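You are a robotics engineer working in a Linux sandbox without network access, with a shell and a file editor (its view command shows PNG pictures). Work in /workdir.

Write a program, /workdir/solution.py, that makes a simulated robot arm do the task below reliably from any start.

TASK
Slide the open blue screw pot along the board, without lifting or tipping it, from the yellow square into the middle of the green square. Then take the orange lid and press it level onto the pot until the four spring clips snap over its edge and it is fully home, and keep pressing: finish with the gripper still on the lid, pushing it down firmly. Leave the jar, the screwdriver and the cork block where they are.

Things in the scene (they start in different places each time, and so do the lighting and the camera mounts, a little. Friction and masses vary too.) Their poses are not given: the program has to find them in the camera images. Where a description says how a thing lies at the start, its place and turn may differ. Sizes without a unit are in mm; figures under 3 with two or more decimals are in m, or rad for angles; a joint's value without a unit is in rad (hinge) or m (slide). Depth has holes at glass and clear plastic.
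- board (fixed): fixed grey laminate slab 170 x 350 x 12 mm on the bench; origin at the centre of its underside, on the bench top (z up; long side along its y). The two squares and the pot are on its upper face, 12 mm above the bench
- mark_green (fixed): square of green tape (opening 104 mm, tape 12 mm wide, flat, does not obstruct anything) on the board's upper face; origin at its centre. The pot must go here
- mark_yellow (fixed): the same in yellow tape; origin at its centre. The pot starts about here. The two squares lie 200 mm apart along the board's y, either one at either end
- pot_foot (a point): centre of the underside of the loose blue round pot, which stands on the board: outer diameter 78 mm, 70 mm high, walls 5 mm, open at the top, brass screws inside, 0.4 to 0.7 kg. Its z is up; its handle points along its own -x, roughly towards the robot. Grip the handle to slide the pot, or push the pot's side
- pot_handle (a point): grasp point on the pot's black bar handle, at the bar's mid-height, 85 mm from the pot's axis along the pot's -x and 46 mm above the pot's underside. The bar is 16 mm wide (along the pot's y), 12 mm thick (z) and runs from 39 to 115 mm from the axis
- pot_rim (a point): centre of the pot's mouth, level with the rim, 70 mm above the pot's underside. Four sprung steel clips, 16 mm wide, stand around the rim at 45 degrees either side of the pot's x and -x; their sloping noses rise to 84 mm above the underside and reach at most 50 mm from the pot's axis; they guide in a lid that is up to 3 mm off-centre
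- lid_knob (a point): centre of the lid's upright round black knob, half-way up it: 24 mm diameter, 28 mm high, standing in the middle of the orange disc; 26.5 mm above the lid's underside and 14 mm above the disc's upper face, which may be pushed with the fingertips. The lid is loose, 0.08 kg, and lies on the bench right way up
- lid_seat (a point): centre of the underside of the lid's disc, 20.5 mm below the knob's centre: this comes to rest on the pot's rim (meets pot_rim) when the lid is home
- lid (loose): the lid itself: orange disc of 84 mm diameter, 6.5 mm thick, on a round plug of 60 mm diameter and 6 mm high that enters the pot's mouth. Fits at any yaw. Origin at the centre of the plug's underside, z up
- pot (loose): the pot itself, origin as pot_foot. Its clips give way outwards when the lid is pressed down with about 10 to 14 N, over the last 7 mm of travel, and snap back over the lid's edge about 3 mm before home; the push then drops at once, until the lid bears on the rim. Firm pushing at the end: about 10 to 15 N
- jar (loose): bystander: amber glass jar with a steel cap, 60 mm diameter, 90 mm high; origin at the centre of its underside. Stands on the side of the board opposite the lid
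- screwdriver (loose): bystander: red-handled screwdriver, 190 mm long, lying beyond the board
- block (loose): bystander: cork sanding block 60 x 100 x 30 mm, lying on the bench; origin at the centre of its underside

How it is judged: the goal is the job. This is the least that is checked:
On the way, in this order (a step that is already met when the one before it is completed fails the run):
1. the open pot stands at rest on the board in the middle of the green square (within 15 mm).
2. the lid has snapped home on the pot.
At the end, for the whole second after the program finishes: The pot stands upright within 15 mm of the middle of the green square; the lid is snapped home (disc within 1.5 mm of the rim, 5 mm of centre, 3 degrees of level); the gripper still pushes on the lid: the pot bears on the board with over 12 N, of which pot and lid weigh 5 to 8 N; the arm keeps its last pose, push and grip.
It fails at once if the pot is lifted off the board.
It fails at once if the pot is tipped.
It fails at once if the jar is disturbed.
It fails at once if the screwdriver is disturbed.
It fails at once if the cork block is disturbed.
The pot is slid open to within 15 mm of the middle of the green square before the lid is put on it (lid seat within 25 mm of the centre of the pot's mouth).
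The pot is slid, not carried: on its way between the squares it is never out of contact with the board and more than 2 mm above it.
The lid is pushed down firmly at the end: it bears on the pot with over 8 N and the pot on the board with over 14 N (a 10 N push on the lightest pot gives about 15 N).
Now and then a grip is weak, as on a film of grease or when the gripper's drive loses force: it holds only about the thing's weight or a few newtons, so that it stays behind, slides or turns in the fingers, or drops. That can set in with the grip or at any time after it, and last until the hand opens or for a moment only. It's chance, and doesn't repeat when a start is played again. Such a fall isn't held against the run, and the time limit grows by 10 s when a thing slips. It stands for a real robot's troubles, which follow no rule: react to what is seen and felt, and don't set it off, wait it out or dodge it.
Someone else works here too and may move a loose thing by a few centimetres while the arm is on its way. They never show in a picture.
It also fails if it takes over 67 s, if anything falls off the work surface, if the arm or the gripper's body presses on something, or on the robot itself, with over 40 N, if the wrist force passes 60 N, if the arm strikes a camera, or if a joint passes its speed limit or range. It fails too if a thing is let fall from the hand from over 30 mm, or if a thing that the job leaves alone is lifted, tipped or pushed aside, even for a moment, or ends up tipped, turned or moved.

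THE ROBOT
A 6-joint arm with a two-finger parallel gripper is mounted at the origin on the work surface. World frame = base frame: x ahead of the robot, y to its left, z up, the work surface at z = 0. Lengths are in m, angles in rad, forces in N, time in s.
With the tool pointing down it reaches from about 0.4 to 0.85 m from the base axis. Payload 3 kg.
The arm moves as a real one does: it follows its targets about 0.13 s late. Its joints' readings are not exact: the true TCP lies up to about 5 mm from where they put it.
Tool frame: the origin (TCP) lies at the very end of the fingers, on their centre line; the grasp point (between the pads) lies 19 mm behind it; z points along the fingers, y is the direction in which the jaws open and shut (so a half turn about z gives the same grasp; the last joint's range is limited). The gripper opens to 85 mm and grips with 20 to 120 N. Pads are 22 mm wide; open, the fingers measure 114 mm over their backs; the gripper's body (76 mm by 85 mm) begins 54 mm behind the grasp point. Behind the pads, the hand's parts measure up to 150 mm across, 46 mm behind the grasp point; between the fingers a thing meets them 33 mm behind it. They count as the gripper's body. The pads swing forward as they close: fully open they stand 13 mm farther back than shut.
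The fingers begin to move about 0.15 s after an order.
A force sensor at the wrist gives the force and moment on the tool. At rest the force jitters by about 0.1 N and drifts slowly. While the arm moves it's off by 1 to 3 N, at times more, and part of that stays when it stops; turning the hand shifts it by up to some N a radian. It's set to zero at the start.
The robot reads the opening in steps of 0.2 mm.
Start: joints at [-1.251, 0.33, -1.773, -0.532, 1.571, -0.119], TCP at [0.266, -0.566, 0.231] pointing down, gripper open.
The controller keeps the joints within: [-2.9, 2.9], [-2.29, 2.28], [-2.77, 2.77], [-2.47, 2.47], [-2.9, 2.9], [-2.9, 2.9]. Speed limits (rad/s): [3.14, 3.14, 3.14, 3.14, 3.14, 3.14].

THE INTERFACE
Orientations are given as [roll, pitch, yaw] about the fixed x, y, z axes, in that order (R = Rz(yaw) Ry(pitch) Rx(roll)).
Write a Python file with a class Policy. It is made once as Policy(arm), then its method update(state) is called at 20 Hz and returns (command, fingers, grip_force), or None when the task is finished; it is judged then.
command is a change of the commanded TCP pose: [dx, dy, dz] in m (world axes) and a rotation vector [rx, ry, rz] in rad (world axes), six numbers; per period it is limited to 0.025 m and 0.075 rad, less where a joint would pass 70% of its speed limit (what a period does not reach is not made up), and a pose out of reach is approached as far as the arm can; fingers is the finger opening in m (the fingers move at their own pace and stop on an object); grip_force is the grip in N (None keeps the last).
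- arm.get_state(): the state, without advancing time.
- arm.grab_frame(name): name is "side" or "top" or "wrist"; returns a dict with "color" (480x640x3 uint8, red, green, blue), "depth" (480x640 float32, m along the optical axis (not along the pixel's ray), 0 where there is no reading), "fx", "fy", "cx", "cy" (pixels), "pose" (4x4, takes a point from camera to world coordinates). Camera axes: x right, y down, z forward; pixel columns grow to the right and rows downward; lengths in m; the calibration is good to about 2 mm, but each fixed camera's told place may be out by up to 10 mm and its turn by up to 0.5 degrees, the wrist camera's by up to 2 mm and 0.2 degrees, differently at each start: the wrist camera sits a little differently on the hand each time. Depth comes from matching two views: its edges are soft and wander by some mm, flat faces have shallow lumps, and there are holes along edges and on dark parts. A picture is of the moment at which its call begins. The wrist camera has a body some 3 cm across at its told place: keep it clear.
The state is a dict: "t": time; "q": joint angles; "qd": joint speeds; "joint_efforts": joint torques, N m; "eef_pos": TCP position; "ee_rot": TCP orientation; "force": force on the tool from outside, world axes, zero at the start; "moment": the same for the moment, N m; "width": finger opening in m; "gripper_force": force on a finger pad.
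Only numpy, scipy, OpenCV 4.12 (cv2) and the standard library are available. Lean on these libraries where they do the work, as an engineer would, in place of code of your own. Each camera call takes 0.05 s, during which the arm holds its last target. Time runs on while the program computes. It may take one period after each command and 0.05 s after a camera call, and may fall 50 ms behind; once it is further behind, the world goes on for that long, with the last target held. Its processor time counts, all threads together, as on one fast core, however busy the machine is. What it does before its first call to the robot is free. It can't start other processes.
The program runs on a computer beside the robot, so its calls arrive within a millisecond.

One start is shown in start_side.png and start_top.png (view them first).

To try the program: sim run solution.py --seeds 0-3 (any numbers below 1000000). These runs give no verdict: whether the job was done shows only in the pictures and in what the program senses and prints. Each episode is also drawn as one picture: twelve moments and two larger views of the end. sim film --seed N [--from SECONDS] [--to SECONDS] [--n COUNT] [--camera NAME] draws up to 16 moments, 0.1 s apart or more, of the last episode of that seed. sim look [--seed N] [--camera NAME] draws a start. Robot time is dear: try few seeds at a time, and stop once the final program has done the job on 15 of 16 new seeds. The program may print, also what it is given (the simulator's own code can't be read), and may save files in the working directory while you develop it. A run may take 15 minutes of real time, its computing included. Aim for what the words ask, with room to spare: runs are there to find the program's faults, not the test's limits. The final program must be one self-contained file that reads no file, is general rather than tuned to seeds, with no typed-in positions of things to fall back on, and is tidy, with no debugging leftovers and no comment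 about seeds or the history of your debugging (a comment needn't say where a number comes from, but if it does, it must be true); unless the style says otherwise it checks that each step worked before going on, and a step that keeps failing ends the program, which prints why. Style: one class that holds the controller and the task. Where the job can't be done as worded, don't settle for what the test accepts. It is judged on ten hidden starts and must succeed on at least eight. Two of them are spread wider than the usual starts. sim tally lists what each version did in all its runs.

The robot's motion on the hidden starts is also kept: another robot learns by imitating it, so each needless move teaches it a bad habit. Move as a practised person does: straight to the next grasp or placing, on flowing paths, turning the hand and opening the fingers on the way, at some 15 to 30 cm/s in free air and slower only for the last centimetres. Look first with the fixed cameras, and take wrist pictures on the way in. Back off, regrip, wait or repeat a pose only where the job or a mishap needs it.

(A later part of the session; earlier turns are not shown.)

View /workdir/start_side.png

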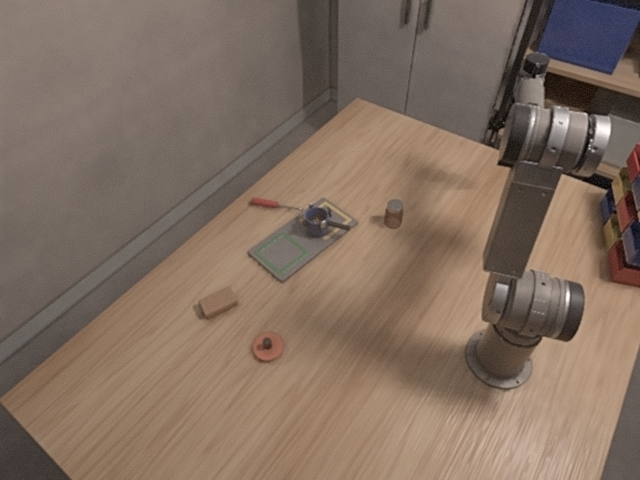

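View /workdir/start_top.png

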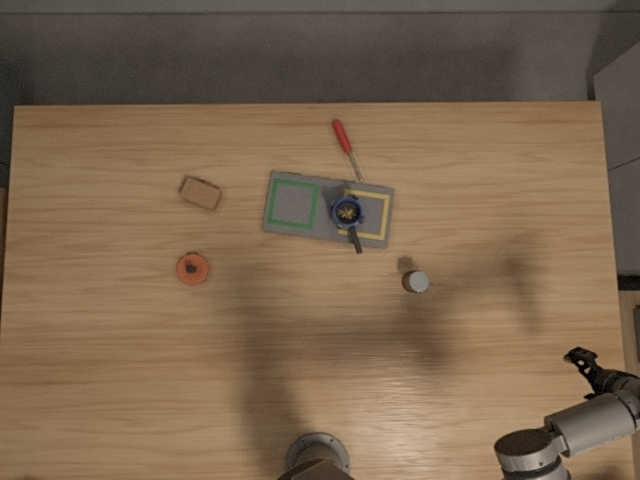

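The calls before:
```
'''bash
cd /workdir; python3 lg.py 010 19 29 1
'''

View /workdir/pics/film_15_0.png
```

```text
19.00 reach cmd [ 499.4 -340.2   16.1] pos [ 496.4 -341.8   17.1] F [-4.6 -3.0  0.5] w 47.9 g 0
      19.00 lid [ 498.1 -341.3   13.2] [ 4.4 -3.3] tool [2.1 0.1 3.7] h 14.73
19.10 reach cmd [ 499.2 -340.4   16.1] pos [ 497.4 -341.1   17.7] F [-4.3 -2.5  0.4] w 47.9 g 0
19.15 reach cmd [ 498.9 -340.8   16.2] pos [ 498.3 -341.2   18.3] F [-4.6 -2.5  0.4] w 47.9 g 0
19.20 reach cmd [ 498.4 -341.4   16.2] pos [ 499.7 -341.8   19.3] F [-4.0 -2.7  1.4] w 47.9 g 0
      19.20 lid [ 496.1 -340.6   12.9] [ 0.9 -5.5] tool [-2.7 -1.8  6.7] h 14.37
19.30 reach cmd [ 498.2 -341.4   16.2] pos [ 499.4 -341.4   18.4] F [-5.1 -2.6  0.4] w 47.9 g 0
19.35 reach cmd [ 497.8 -341.3   16.1] pos [ 500.2 -339.9   18.0] F [-4.0 -2.1 -0.2] w 47.9 g 0
19.40 reach cmd [ 496.8 -341.1   16.0] pos [ 500.6 -338.9   17.4] F [-4.7 -2.2 -0.5] w 47.9 g 0
      19.40 lid [ 496.0 -340.9   12.9] [ 0.4 -5.7] tool [-4.6  1.0  4.7] h 14.41
19.50 reach cmd [ 496.4 -341.0   15.9] pos [ 500.6 -339.8   17.4] F [-4.3 -2.0  0.3] w 47.9 g 0
19.55 reach cmd [ 496.2 -340.9   15.9] pos [ 500.4 -340.4   17.4] F [-3.9 -2.7 -0.3] w 47.9 g 0
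19.60 reach cmd [ 496.2 -340.9   15.9] pos [ 500.0 -341.0   17.8] F [-4.1 -2.3  0.2] w 47.9 g 0
      19.60 lid [ 496.7 -340.6   12.8] [ 1.7 -4.7] tool [-3.0 -0.9  5.2] h 14.28
19.70 reach cmd [ 496.2 -340.9   15.9] pos [ 498.1 -341.7   17.6] F [-4.6 -2.6 -0.2] w 47.9 g 0
19.75 reach cmd [ 496.2 -340.9   15.9] pos [ 497.5 -341.7   17.4] F [-4.8 -2.6  0.2] w 47.9 g 0
19.80 touch_down cmd [ 496.2 -340.9   15.3] pos [ 497.2 -341.7   17.3] F [-4.6 -2.1  0.3] w 47.9 g 0
19.85 touch_down cmd [ 496.2 -340.9   14.7] pos [ 496.9 -341.6   17.2] F [-4.6 -2.5  0.1] w 47.9 g 0
19.90 touch_down cmd [ 496.2 -340.9   14.1] pos [ 496.9 -341.6   17.2] F [-4.8 -2.3  0.1] w 47.9 g 0
19.95 touch_down cmd [ 496.2 -340.9   13.5] pos [ 497.0 -341.7   17.3] F [-4.4 -2.7  1.1] w 47.9 g 0
20.00 touch_down cmd [ 496.2 -340.9   12.9] pos [ 496.9 -341.7   16.7] F [-4.2 -2.3  0.2] w 42.0 g 0
20.05 touch_down cmd [ 496.2 -340.9   12.3] pos [ 496.8 -341.5   15.9] F [-4.6 -2.5 -0.2] w 34.8 g 0
20.10 touch_down cmd [ 496.2 -340.9   11.7] pos [ 496.6 -341.4   15.1] F [-4.5 -2.2  0.7] w 31.1 g 0
20.15 touch_down cmd [ 496.2 -340.9   11.1] pos [ 496.6 -341.3   14.3] F [-4.2 -2.4  0.8] w 30.9 g 0
20.20 touch_down cmd [ 496.2 -340.9   10.5] pos [ 496.5 -341.3   13.5] F [-4.3 -2.3  0.8] w 30.9 g 0
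20.25 touch_down cmd [ 496.2 -340.9    9.9] pos [ 496.4 -341.2   12.8] F [-4.5 -2.1  0.7] w 30.9 g 0
20.30 close_on cmd [ 496.2 -340.9    9.9] pos [ 496.6 -341.3   12.5] F [-7.0 -0.4 11.4] w 30.9 g 6
20.35 close_on cmd [ 496.2 -340.9    9.9] pos [ 496.8 -341.6   12.3] F [-8.1  1.0 17.9] w 30.9 g 9
20.40 close_on cmd [ 496.2 -340.9    9.9] pos [ 497.0 -341.7   12.2] F [-8.8  1.6 21.3] w 30.9 g 10
20.45 close_on cmd [ 496.2 -340.9    9.9] pos [ 497.1 -341.8   12.2] F [-9.1  2.2 23.1] w 30.9 g 11
20.50 close_on cmd [ 496.2 -340.9    9.9] pos [ 497.4 -341.8   12.5] F [-9.0  2.4 32.3] w 25.4 g 21
20.55 close_on cmd [ 496.2 -340.9    9.9] pos [ 497.7 -342.0   12.8] F [-9.2  0.9 29.6] w 23.1 g 55
20.60 carry cmd [ 496.2 -340.9   10.0] pos [ 497.7 -341.9   12.8] F [-8.9  0.7 30.6] w 23.1 g 56
      20.60 lid [ 496.0 -327.1   15.3] [ 8.5 -0.4] tool [  2.2 -14.9  -1.1] h 16.71
20.70 carry cmd [ 496.2 -340.9   10.7] pos [ 497.7 -341.9   12.7] F [-9.0  0.9 30.5] w 23.1 g 56
20.75 carry cmd [ 496.2 -340.9   12.5] pos [ 497.7 -341.9   12.7] F [-8.9  0.8 30.6] w 23.1 g 56
20.80 carry cmd [ 496.1 -340.9   20.8] pos [ 497.7 -341.9   12.7] F [-8.9  0.8 30.5] w 23.1 g 56
      20.80 lid [ 496.8 -327.8   15.1] [ 8.2 -1.0] tool [  2.9 -14.1  -1.1] h 16.53
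20.90 carry cmd [ 496.0 -340.8   27.5] pos [ 497.7 -341.9   12.7] F [-8.9  0.8 30.5] w 23.1 g 56
20.95 carry cmd [ 495.7 -340.6   35.7] pos [ 497.5 -341.8   13.6] F [-3.8 -3.3 -1.0] w 22.7 g 48
21.00 carry cmd [ 496.0 -339.3   55.0] pos [ 496.4 -340.8   16.1] F [-5.2 -2.6 -2.1] w 22.7 g 48
      21.00 lid [ 493.6 -326.0   19.4] [ 9.7 -2.3] tool [  1.2 -15.2  -1.8] h 20.85
21.10 carry cmd [ 497.6 -337.1   64.9] pos [ 496.2 -340.6   27.5] F [-3.7 -2.5 -1.2] w 22.7 g 48
21.15 carry cmd [ 500.4 -333.2   74.9] pos [ 495.9 -340.3   35.0] F [-4.1 -1.9 -1.9] w 22.7 g 48
21.20 carry cmd [ 508.8 -319.6   93.4] pos [ 495.8 -340.6   45.5] F [-4.1 -2.9 -0.1] w 22.7 g 48
      21.20 lid [ 498.0 -334.2   46.5] [ 6.9 -1.8] tool [ 3.8 -5.6 -0.4] h 48.20
21.30 carry cmd [ 513.9 -308.2  102.3] pos [ 497.7 -339.2   65.0] F [-4.8 -3.0 -0.8] w 22.7 g 48
21.35 carry cmd [ 518.7 -295.0  109.3] pos [ 499.6 -335.3   73.4] F [-5.4 -4.1 -1.6] w 22.7 g 48
21.40 carry cmd [ 526.9 -273.0  116.2] pos [ 503.7 -328.3   83.8] F [-4.9 -2.3 -0.7] w 22.7 g 48
      21.40 lid [ 502.4 -312.1   86.0] [ 7.8 -0.0] tool [  3.0 -16.1  -1.0] h 87.88
21.50 carry cmd [ 535.2 -254.7  120.0] pos [ 513.0 -309.7  100.7] F [-4.5 -2.7 -0.4] w 22.7 g 48
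21.55 carry cmd [ 541.7 -242.8  120.6] pos [ 516.9 -299.8  106.0] F [-6.7 -3.5 -0.4] w 22.7 g 48
21.60 carry cmd [ 553.6 -221.4  120.7] pos [ 522.7 -285.9  110.8] F [-4.5 -2.3 -0.1] w 22.7 g 48
      21.60 pot [ 591.3 -150.8   79.2] 16.03 [ 591.9 -151.4 1372.1] rim 81.65
      21.60 lid [ 522.9 -285.7  110.5] [2.6 0.7] tool [ 0.2 -0.1  0.3] h 112.76
21.70 carry cmd [ 561.7 -206.4  120.9] pos [ 533.9 -258.8  115.5] F [-5.0 -3.0  0.2] w 22.7 g 48
21.75 carry cmd [ 568.6 -193.2  121.3] pos [ 538.7 -247.7  115.7] F [-5.5 -2.4 -2.4] w 22.7 g 48
21.80 carry cmd [ 579.9 -171.5  121.9] pos [ 546.5 -234.3  117.7] F [-4.6 -2.2 -0.8] w 22.7 g 48
      21.80 pot [ 591.3 -150.8   79.2] 14.34 [ 591.9 -151.4 1372.1] rim 81.98
      21.80 lid [ 546.2 -234.9  116.8] [ 0.4 -0.0] tool [-0.5  0.5  0.8] h 119.16
21.90 carry cmd [ 585.0 -162.1  122.1] pos [ 560.1 -209.3  121.0] F [-4.7 -2.7  0.8] w 22.7 g 48
21.95 carry cmd [ 588.1 -156.4  122.1] pos [ 564.3 -197.9  120.2] F [-5.2 -2.2 -1.8] w 22.7 g 48
22.00 carry cmd [ 591.2 -150.9  118.0] pos [ 571.0 -185.5  120.8] F [-4.7 -1.4 -0.1] w 22.7 g 48
      22.00 pot [ 591.3 -150.8   79.2] 14.34 [ 591.9 -151.4 1372.1] rim 82.02
      22.00 lid [ 571.0 -186.2  119.4] [-1.3 -0.1] tool [-0.3  0.7  1.3] h 121.81
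22.10 carry cmd [ 591.6 -150.3  113.7] pos [ 581.1 -167.6  121.8] F [-4.3 -2.3  0.3] w 22.7 g 48
22.15 carry cmd [ 591.6 -150.3  109.1] pos [ 584.4 -161.8  121.0] F [-4.1 -1.8 -0.2] w 22.7 g 48
22.20 carry cmd [ 591.6 -150.3  103.2] pos [ 586.6 -156.6  117.9] F [-3.7 -1.6 -0.1] w 22.7 g 48
      22.20 pot [ 591.3 -150.8   79.2] 14.34 [ 591.9 -151.4 1372.1] rim 82.17
      22.20 lid [ 586.6 -157.1  116.5] [-1.2 -0.5] tool [-0.2  0.6  1.4] h 118.85
22.30 carry cmd [ 591.5 -150.3  102.7] pos [ 588.3 -151.9  110.5] F [-4.3 -1.6 -1.0] w 22.7 g 48
22.35 carry cmd [ 591.4 -150.3  102.8] pos [ 589.4 -151.3  108.1] F [-4.5 -1.6 -0.9] w 22.7 g 48
22.40 carry cmd [ 591.3 -150.3  103.1] pos [ 589.8 -150.9  105.4] F [-4.6 -2.0 -0.9] w 22.7 g 48
      22.40 lid [ 589.8 -151.6  104.7] [0.6 0.3] tool [-0.3  0.7  0.6] h 106.95
22.50 carry cmd [ 591.3 -150.3  103.0] pos [ 591.2 -150.9  103.9] F [-4.6 -2.3 -1.2] w 22.7 g 48
22.55 carry cmd [ 591.3 -150.2  102.8] pos [ 592.4 -151.3  104.9] F [-4.1 -2.6  0.0] w 22.7 g 48
22.60 carry cmd [ 591.3 -150.1  102.4] pos [ 592.4 -151.2  104.6] F [-4.5 -2.2 -0.7] w 22.7 g 48
      22.60 lid [ 592.9 -151.8  104.3] [1.6 0.8] tool [0.2 0.8 0.3] h 106.58
22.70 carry cmd [ 591.3 -150.1  102.4] pos [ 592.2 -151.1  104.4] F [-4.4 -2.3 -0.7] w 22.7 g 48
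22.75 carry cmd [ 591.3 -150.1  102.4] pos [ 592.7 -151.2  104.5] F [-4.3 -2.8 -0.8] w 22.7 g 48
22.80 carry cmd [ 591.3 -150.1  102.4] pos [ 593.7 -150.5  105.1] F [-4.2 -2.3 -0.6] w 22.7 g 48
      22.80 lid [ 593.6 -151.0  104.5] [0.5 0.7] tool [-0.3  0.4  0.5] h 106.83
22.90 carry cmd [ 591.3 -150.1  102.4] pos [ 593.4 -149.1  104.3] F [-4.5 -2.1 -0.8] w 22.7 g 48
22.95 tare cmd [ 591.3 -150.1  102.4] pos [ 593.1 -148.7  104.0] F [-4.6 -2.1 -0.9] w 22.7 g 48
23.00 tare cmd [ 591.3 -150.1  102.4] pos [ 592.9 -148.4  103.7] F [-4.6 -2.4 -0.8] w 22.7 g 48
23.05 tare cmd [ 591.3 -150.1  102.4] pos [ 592.7 -148.2  103.6] F [-4.7 -2.5 -0.5] w 22.7 g 48
23.10 press cmd [ 591.3 -150.1  101.9] pos [ 592.6 -148.1  103.4] F [-4.4 -1.6 -0.8] w 22.7 g 48
      23.10 lid [ 592.5 -148.5  103.0] [0.5 0.1] tool [-0.2  0.3  0.4] h 105.24
23.20 press cmd [ 591.3 -150.1  101.4] pos [ 592.1 -149.0  103.2] F [-4.7 -2.3 -0.8] w 22.7 g 48
23.25 press cmd [ 591.3 -150.1  100.9] pos [ 592.0 -149.4  103.2] F [-4.4 -2.3 -0.8] w 22.7 g 48
23.30 press cmd [ 591.3 -150.1  100.4] pos [ 591.9 -149.6  102.9] F [-4.4 -2.3 -0.6] w 22.7 g 48
      23.30 lid [ 592.1 -150.4  102.5] [0.6 0.0] tool [-0.0  0.8  0.3] h 104.76
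23.40 press cmd [ 591.3 -150.1   99.9] pos [ 591.5 -150.0  101.8] F [-4.4 -2.3 -0.7] w 22.7 g 48
23.45 press cmd [ 591.3 -150.1   99.4] pos [ 591.5 -150.1  101.5] F [-4.5 -2.4 -0.7] w 22.7 g 48
23.50 press cmd [ 591.3 -150.1   98.9] pos [ 591.5 -150.2  101.1] F [-4.3 -2.1 -0.9] w 22.7 g 48
      23.50 lid [ 591.5 -150.5  100.7] [ 0.7 -0.1] tool [-0.1  0.4  0.3] h 102.95
23.60 press cmd [ 591.3 -150.1   98.4] pos [ 591.4 -150.3  100.3] F [-4.2 -2.2 -0.7] w 22.7 g 48
23.65 press cmd [ 591.3 -150.1   97.9] pos [ 591.4 -150.3   99.9] F [-4.5 -2.7 -0.8] w 22.7 g 48
23.70 press cmd [ 591.3 -150.1   97.4] pos [ 591.4 -150.3   99.6] F [-4.6 -2.4 -0.5] w 22.7 g 48
      23.70 lid [ 592.1 -150.7   99.4] [1.1 0.0] tool [0.5 0.6 0.2] h 101.61
23.80 press cmd [ 591.3 -150.1   96.9] pos [ 591.4 -150.3   98.8] F [-4.3 -2.3 -0.7] w 22.7 g 48
23.85 press cmd [ 591.3 -150.1   96.4] pos [ 591.4 -150.3   98.4] F [-4.3 -2.2 -0.7] w 22.7 g 48
23.90 press cmd [ 591.3 -150.1   95.9] pos [ 591.4 -150.3   98.1] F [-4.3 -2.2 -0.8] w 22.7 g 48
      23.90 lid [ 591.9 -150.5   97.9] [ 1.2 -0.5] tool [0.5 0.4 0.2] h 100.15
24.00 press cmd [ 591.3 -150.1   95.4] pos [ 591.5 -150.3   97.3] F [-4.4 -1.9 -0.2] w 22.7 g 48
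24.05 press cmd [ 591.3 -150.1   94.9] pos [ 591.5 -150.3   97.0] F [-4.0 -1.3  0.1] w 22.7 g 48
24.10 press cmd [ 591.3 -150.1   94.4] pos [ 591.6 -150.2   96.7] F [-3.8 -1.0  0.8] w 22.7 g 48
      24.10 lid [ 591.9 -151.2   96.5] [ 1.1 -0.5] tool [0.0 1.0 0.2] h 98.67
24.20 press cmd [ 591.3 -150.1   93.9] pos [ 591.6 -150.2   96.0] F [-3.1 -0.9  1.6] w 22.7 g 48
24.25 press cmd [ 591.3 -150.1   93.4] pos [ 591.7 -150.3   95.7] F [-2.8 -0.8  2.2] w 22.7 g 48
24.30 press cmd [ 591.3 -150.1   92.9] pos [ 591.7 -150.3   95.4] F [-2.4 -1.1  2.6] w 22.7 g 48
      24.30 lid [ 593.1 -149.1   95.6] [ 2.5 -0.2] tool [ 1.7 -0.8 -0.0] h 97.78
24.40 press cmd [ 591.3 -150.1   92.4] pos [ 591.8 -150.3   94.7] F [-3.2 -0.7  4.9] w 22.7 g 49
24.45 press cmd [ 591.3 -150.1   91.9] pos [ 591.8 -150.3   94.4] F [-3.1 -0.5  5.6] w 22.7 g 49
24.50 press cmd [ 591.3 -150.1   91.4] pos [ 591.9 -150.3   94.1] F [-3.3 -0.6  6.4] w 22.7 g 49
      24.50 lid [ 593.2 -150.3   94.2] [1.9 0.1] tool [1.3 0.3 0.0] h 96.37
24.60 press cmd [ 591.3 -150.1   90.9] pos [ 592.0 -150.4   93.6] F [-4.3 -0.7  8.9] w 22.7 g 49
24.65 press cmd [ 591.3 -150.1   90.4] pos [ 592.0 -150.4   93.3] F [-4.8 -0.7  9.5] w 22.7 g 49
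24.70 press cmd [ 591.3 -150.1   89.9] pos [ 592.1 -150.4   93.1] F [-4.5 -0.8  7.2] w 22.7 g 49
      24.70 lid [ 593.2 -149.7   93.3] [1.8 0.1] tool [ 1.2 -0.4 -0.1] h 95.47
24.80 press cmd [ 591.3 -150.1   89.4] pos [ 591.8 -150.3   91.8] F [-4.9 -0.8  6.3] w 22.7 g 49
24.85 press cmd [ 591.3 -150.1   88.9] pos [ 591.8 -150.3   91.5] F [-5.0 -1.9  4.5] w 22.7 g 48
24.90 press cmd [ 591.3 -150.1   88.4] pos [ 591.9 -150.3   91.2] F [-4.4 -0.7  7.8] w 22.7 g 49
      24.90 lid [ 594.5 -143.6   92.4] [ 2.2 -1.1] tool [ 4.4 -5.9 -0.5] h 94.53
25.00 press cmd [ 591.3 -150.1   87.9] pos [ 592.2 -150.5   90.8] F [-5.6  0.2 11.6] w 22.7 g 49
25.05 press cmd [ 591.3 -150.1   87.5] pos [ 592.3 -150.5   90.6] F [-5.4  0.4 13.3] w 22.7 g 49
25.10 press cmd [ 591.3 -150.1   87.3] pos [ 592.4 -150.6   90.5] F [-5.9  0.6 15.2] w 22.7 g 49
      25.10 lid [ 593.9 -150.7   90.7] [ 1.4 -0.6] tool [ 1.4  0.5 -0.2] h 92.87
25.20 press cmd [ 591.3 -150.1   87.5] pos [ 592.7 -150.7   90.1] F [-5.9  1.2 18.3] w 22.7 g 49
25.25 press cmd [ 591.3 -150.1   87.6] pos [ 592.8 -150.7   90.0] F [-5.8  1.1 18.9] w 22.7 g 49
25.30 press cmd [ 591.3 -150.1   87.7] pos [ 592.8 -150.7   90.0] F [-6.1  0.8 18.8] w 22.7 g 49
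25.35 press cmd [ 591.3 -150.1   87.8] pos [ 592.8 -150.7   90.0] F [-6.0  0.9 18.3] w 22.7 g 49
25.40 press cmd [ 591.3 -150.1   87.8] pos [ 592.8 -150.7   90.0] F [-5.8  0.8 18.2] w 22.7 g 49
25.45 press cmd [ 591.3 -150.1   87.9] pos [ 592.8 -150.7   90.0] F [-5.8  1.0 18.3] w 22.7 g 49
25.50 press cmd [ 591.3 -150.1   88.0] pos [ 592.8 -150.7   90.0] F [-5.9  1.2 18.2] w 22.7 g 49
25.55 press cmd [ 591.3 -150.1   88.1] pos [ 592.8 -150.7   90.0] F [-5.9  0.7 18.3] w 22.7 g 49
25.60 press cmd [ 591.3 -150.1   88.2] pos [ 592.8 -150.7   90.0] F [-5.9  0.8 18.3] w 22.7 g 49
25.65 press cmd [ 591.3 -150.1   88.3] pos [ 592.8 -150.7   90.0] F [-5.7  0.9 18.3] w 22.7 g 49
25.70 press cmd [ 591.3 -150.1   88.4] pos [ 592.8 -150.7   90.0] F [-5.9  0.9 18.4] w 22.7 g 49
25.75 press cmd [ 591.3 -150.1   88.5] pos [ 592.8 -150.7   90.0] F [-5.8  0.8 18.3] w 22.7 g 49
25.80 press cmd [ 591.3 -150.1   88.6] pos [ 592.8 -150.7   90.0] F [-6.1  0.9 18.2] w 22.7 g 49
25.85 press cmd [ 591.3 -150.1   88.7] pos [ 592.8 -150.7   90.0] F [-5.9  0.9 18.3] w 22.7 g 49
25.90 press cmd [ 591.3 -150.1   88.7] pos [ 592.8 -150.7   89.9] F [-5.9  1.2 18.4] w 22.7 g 49
25.95 press cmd [ 591.3 -150.1   88.8] pos [ 592.8 -150.7   90.0] F [-5.8  1.1 18.3] w 22.7 g 49
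26.00 press cmd [ 591.3 -150.1   88.9] pos [ 592.8 -150.7   90.0] F [-5.7  1.0 18.2] w 22.7 g 49
26.05 press cmd [ 591.3 -150.1   89.0] pos [ 592.8 -150.7   90.0] F [-5.8  1.0 18.3] w 22.7 g 49
26.10 press cmd [ 591.3 -150.1   89.1] pos [ 592.8 -150.7   90.0] F [-5.9  0.9 18.4] w 22.7 g 49
26.15 press cmd [ 591.3 -150.1   89.2] pos [ 592.8 -150.7   90.0] F [-5.9  0.8 18.2] w 22.7 g 49
26.20 press cmd [ 591.3 -150.1   89.3] pos [ 592.8 -150.7   90.0] F [-6.0  0.9 18.2] w 22.7 g 49
26.25 press cmd [ 591.3 -150.1   89.4] pos [ 592.8 -150.7   90.0] F [-5.6  1.1 18.3] w 22.7 g 49
26.30 press cmd [ 591.3 -150.1   89.5] pos [ 592.8 -150.7   90.0] F [-5.7  1.1 18.1] w 22.7 g 49
26.35 press cmd [ 591.3 -150.1   89.6] pos [ 592.8 -150.7   89.9] F [-5.7  1.0 18.3] w 22.7 g 49
26.40 press cmd [ 591.3 -150.1   89.6] pos [ 592.8 -150.7   90.0] F [-5.9  1.1 18.4] w 22.7 g 49
26.45 press cmd [ 591.3 -150.1   89.7] pos [ 592.8 -150.7   90.0] F [-5.9  1.0 18.2] w 22.7 g 49
26.50 press cmd [ 591.3 -150.1   89.8] pos [ 592.8 -150.7   90.0] F [-5.9  1.0 18.4] w 22.7 g 49
26.55 press cmd [ 591.3 -150.1   89.9] pos [ 592.8 -150.7   90.0] F [-5.8  0.7 18.0] w 22.7 g 49
26.60 press cmd [ 591.3 -150.1   90.0] pos [ 592.8 -150.7   90.0] F [-5.9  0.9 18.2] w 22.7 g 49
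26.65 press cmd [ 591.3 -150.1   90.1] pos [ 592.8 -150.7   90.0] F [-5.7  0.9 18.2] w 22.7 g 49
26.70 press cmd [ 591.3 -150.1   90.1] pos [ 592.8 -150.7   90.0] F [-5.7  1.1 18.3] w 22.7 g 49
26.75 press cmd [ 591.3 -150.1   90.1] pos [ 592.8 -150.7   90.0] F [-5.8  1.0 18.3] w 22.7 g 49
26.80 press cmd [ 591.3 -150.1   90.1] pos [ 592.8 -150.7   90.0] F [-5.8  0.8 18.1] w 22.7 g 49
26.85 press cmd [ 591.3 -150.1   90.1] pos [ 592.8 -150.7   90.0] F [-6.0  1.1 18.4] w 22.7 g 49
26.90 press cmd [ 591.3 -150.1   90.1] pos [ 592.8 -150.7   90.0] F [-6.0  0.8 18.4] w 22.7 g 49
26.95 press cmd [ 591.3 -150.1   90.1] pos [ 592.8 -150.7   90.0] F [-5.9  0.8 18.2] w 22.7 g 49
27.00 press cmd [ 591.3 -150.1   90.1] pos [ 592.8 -150.7   90.0] F [-6.0  1.2 18.4] w 22.7 g 49
27.05 press cmd [ 591.3 -150.1   90.1] pos [ 592.8 -150.7   90.0] F [-6.0  0.9 18.3] w 22.7 g 49
27.10 press cmd [ 591.3 -150.1   90.1] pos [ 592.8 -150.7   90.0] F [-5.8  1.0 18.3] w 22.7 g 49
27.15 press cmd [ 591.3 -150.1   90.1] pos [ 592.8 -150.7   90.0] F [-5.8  1.0 18.3] w 22.7 g 49
27.20 press cmd [ 591.3 -150.1   90.1] pos [ 592.8 -150.7   90.0] F [-5.9  0.8 18.3] w 22.7 g 49
27.25 press cmd [ 591.3 -150.1   90.1] pos [ 592.8 -150.7   90.0] F [-5.7  0.8 18.1] w 22.7 g 49
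27.30 press cmd [ 591.3 -150.1   90.1] pos [ 592.8 -150.8   90.0] F [-5.8  0.9 18.3] w 22.7 g 49
27.35 press cmd [ 591.3 -150.1   90.1] pos [ 592.8 -150.7   90.0] F [-5.7  0.7 18.2] w 22.7 g 49
27.40 press cmd [ 591.3 -150.1   90.1] pos [ 592.8 -150.7   90.0] F [-5.7  0.8 18.3] w 22.7 g 49
27.45 press cmd [ 591.3 -150.1   90.1] pos [ 592.8 -150.7   90.0] F [-6.0  0.9 18.2] w 22.7 g 49
27.50 press cmd [ 591.3 -150.1   90.1] pos [ 592.8 -150.7   90.0] F [-5.8  1.1 18.2] w 22.7 g 49
27.55 press cmd [ 591.3 -150.1   90.1] pos [ 592.8 -150.7   90.0] F [-6.0  0.9 18.3] w 22.7 g 49
27.60 press cmd [ 591.3 -150.1   90.1] pos [ 592.8 -150.7   90.0] F [-5.8  0.8 18.3] w 22.7 g 49
27.65 press cmd [ 591.3 -150.1   90.1] pos [ 592.8 -150.7   90.0] F [-5.8  0.9 18.3] w 22.7 g 49
27.70 press cmd [ 591.3 -150.1   90.1] pos [ 592.8 -150.7   90.0] F [-5.8  0.8 18.3] w 22.7 g 49
27.75 press cmd [ 591.3 -150.1   90.1] pos [ 592.8 -150.7   90.0] F [-5.9  0.9 18.2] w 22.7 g 49
27.80 press cmd [ 591.3 -150.1   90.1] pos [ 592.8 -150.7   90.0] F [-5.8  1.0 18.3] w 22.7 g 49
27.85 press cmd [ 591.3 -150.1   90.1] pos [ 592.8 -150.7   90.0] F [-6.0  1.0 18.3] w 22.7 g 49
27.90 press cmd [ 591.3 -150.1   90.1] pos [ 592.8 -150.7   89.9] F [-6.0  0.9 18.3] w 22.7 g 49
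27.95 press cmd [ 591.3 -150.1   90.1] pos [ 592.8 -150.7   90.0] F [-5.7  0.8 18.5] w 22.7 g 49
28.00 press cmd [ 591.3 -150.1   90.1] pos [ 592.8 -150.7   90.0] F [-5.8  1.0 18.3] w 22.7 g 49
28.05 press cmd [ 591.3 -150.1   90.1] pos [ 592.8 -150.7   90.0] F [-5.9  0.9 18.4] w 22.7 g 49
28.10 press cmd [ 591.3 -150.1   90.1] pos [ 592.8 -150.7   90.0] F [-5.7  0.9 18.4] w 22.7 g 49
28.15 press cmd [ 591.3 -150.1   90.1] pos [ 592.8 -150.7   90.0] F [-5.7  0.8 18.0] w 22.7 g 49
28.20  cmd [ 591.3 -150.1   90.1] pos [ 592.8 -150.7   90.0] F [-5.9  1.0 18.1] w 22.7 g 49
      28.20 lid [ 594.0 -151.0   90.2] [ 2.0 -0.3] tool [ 1.1  0.6 -0.1] h 92.33
```

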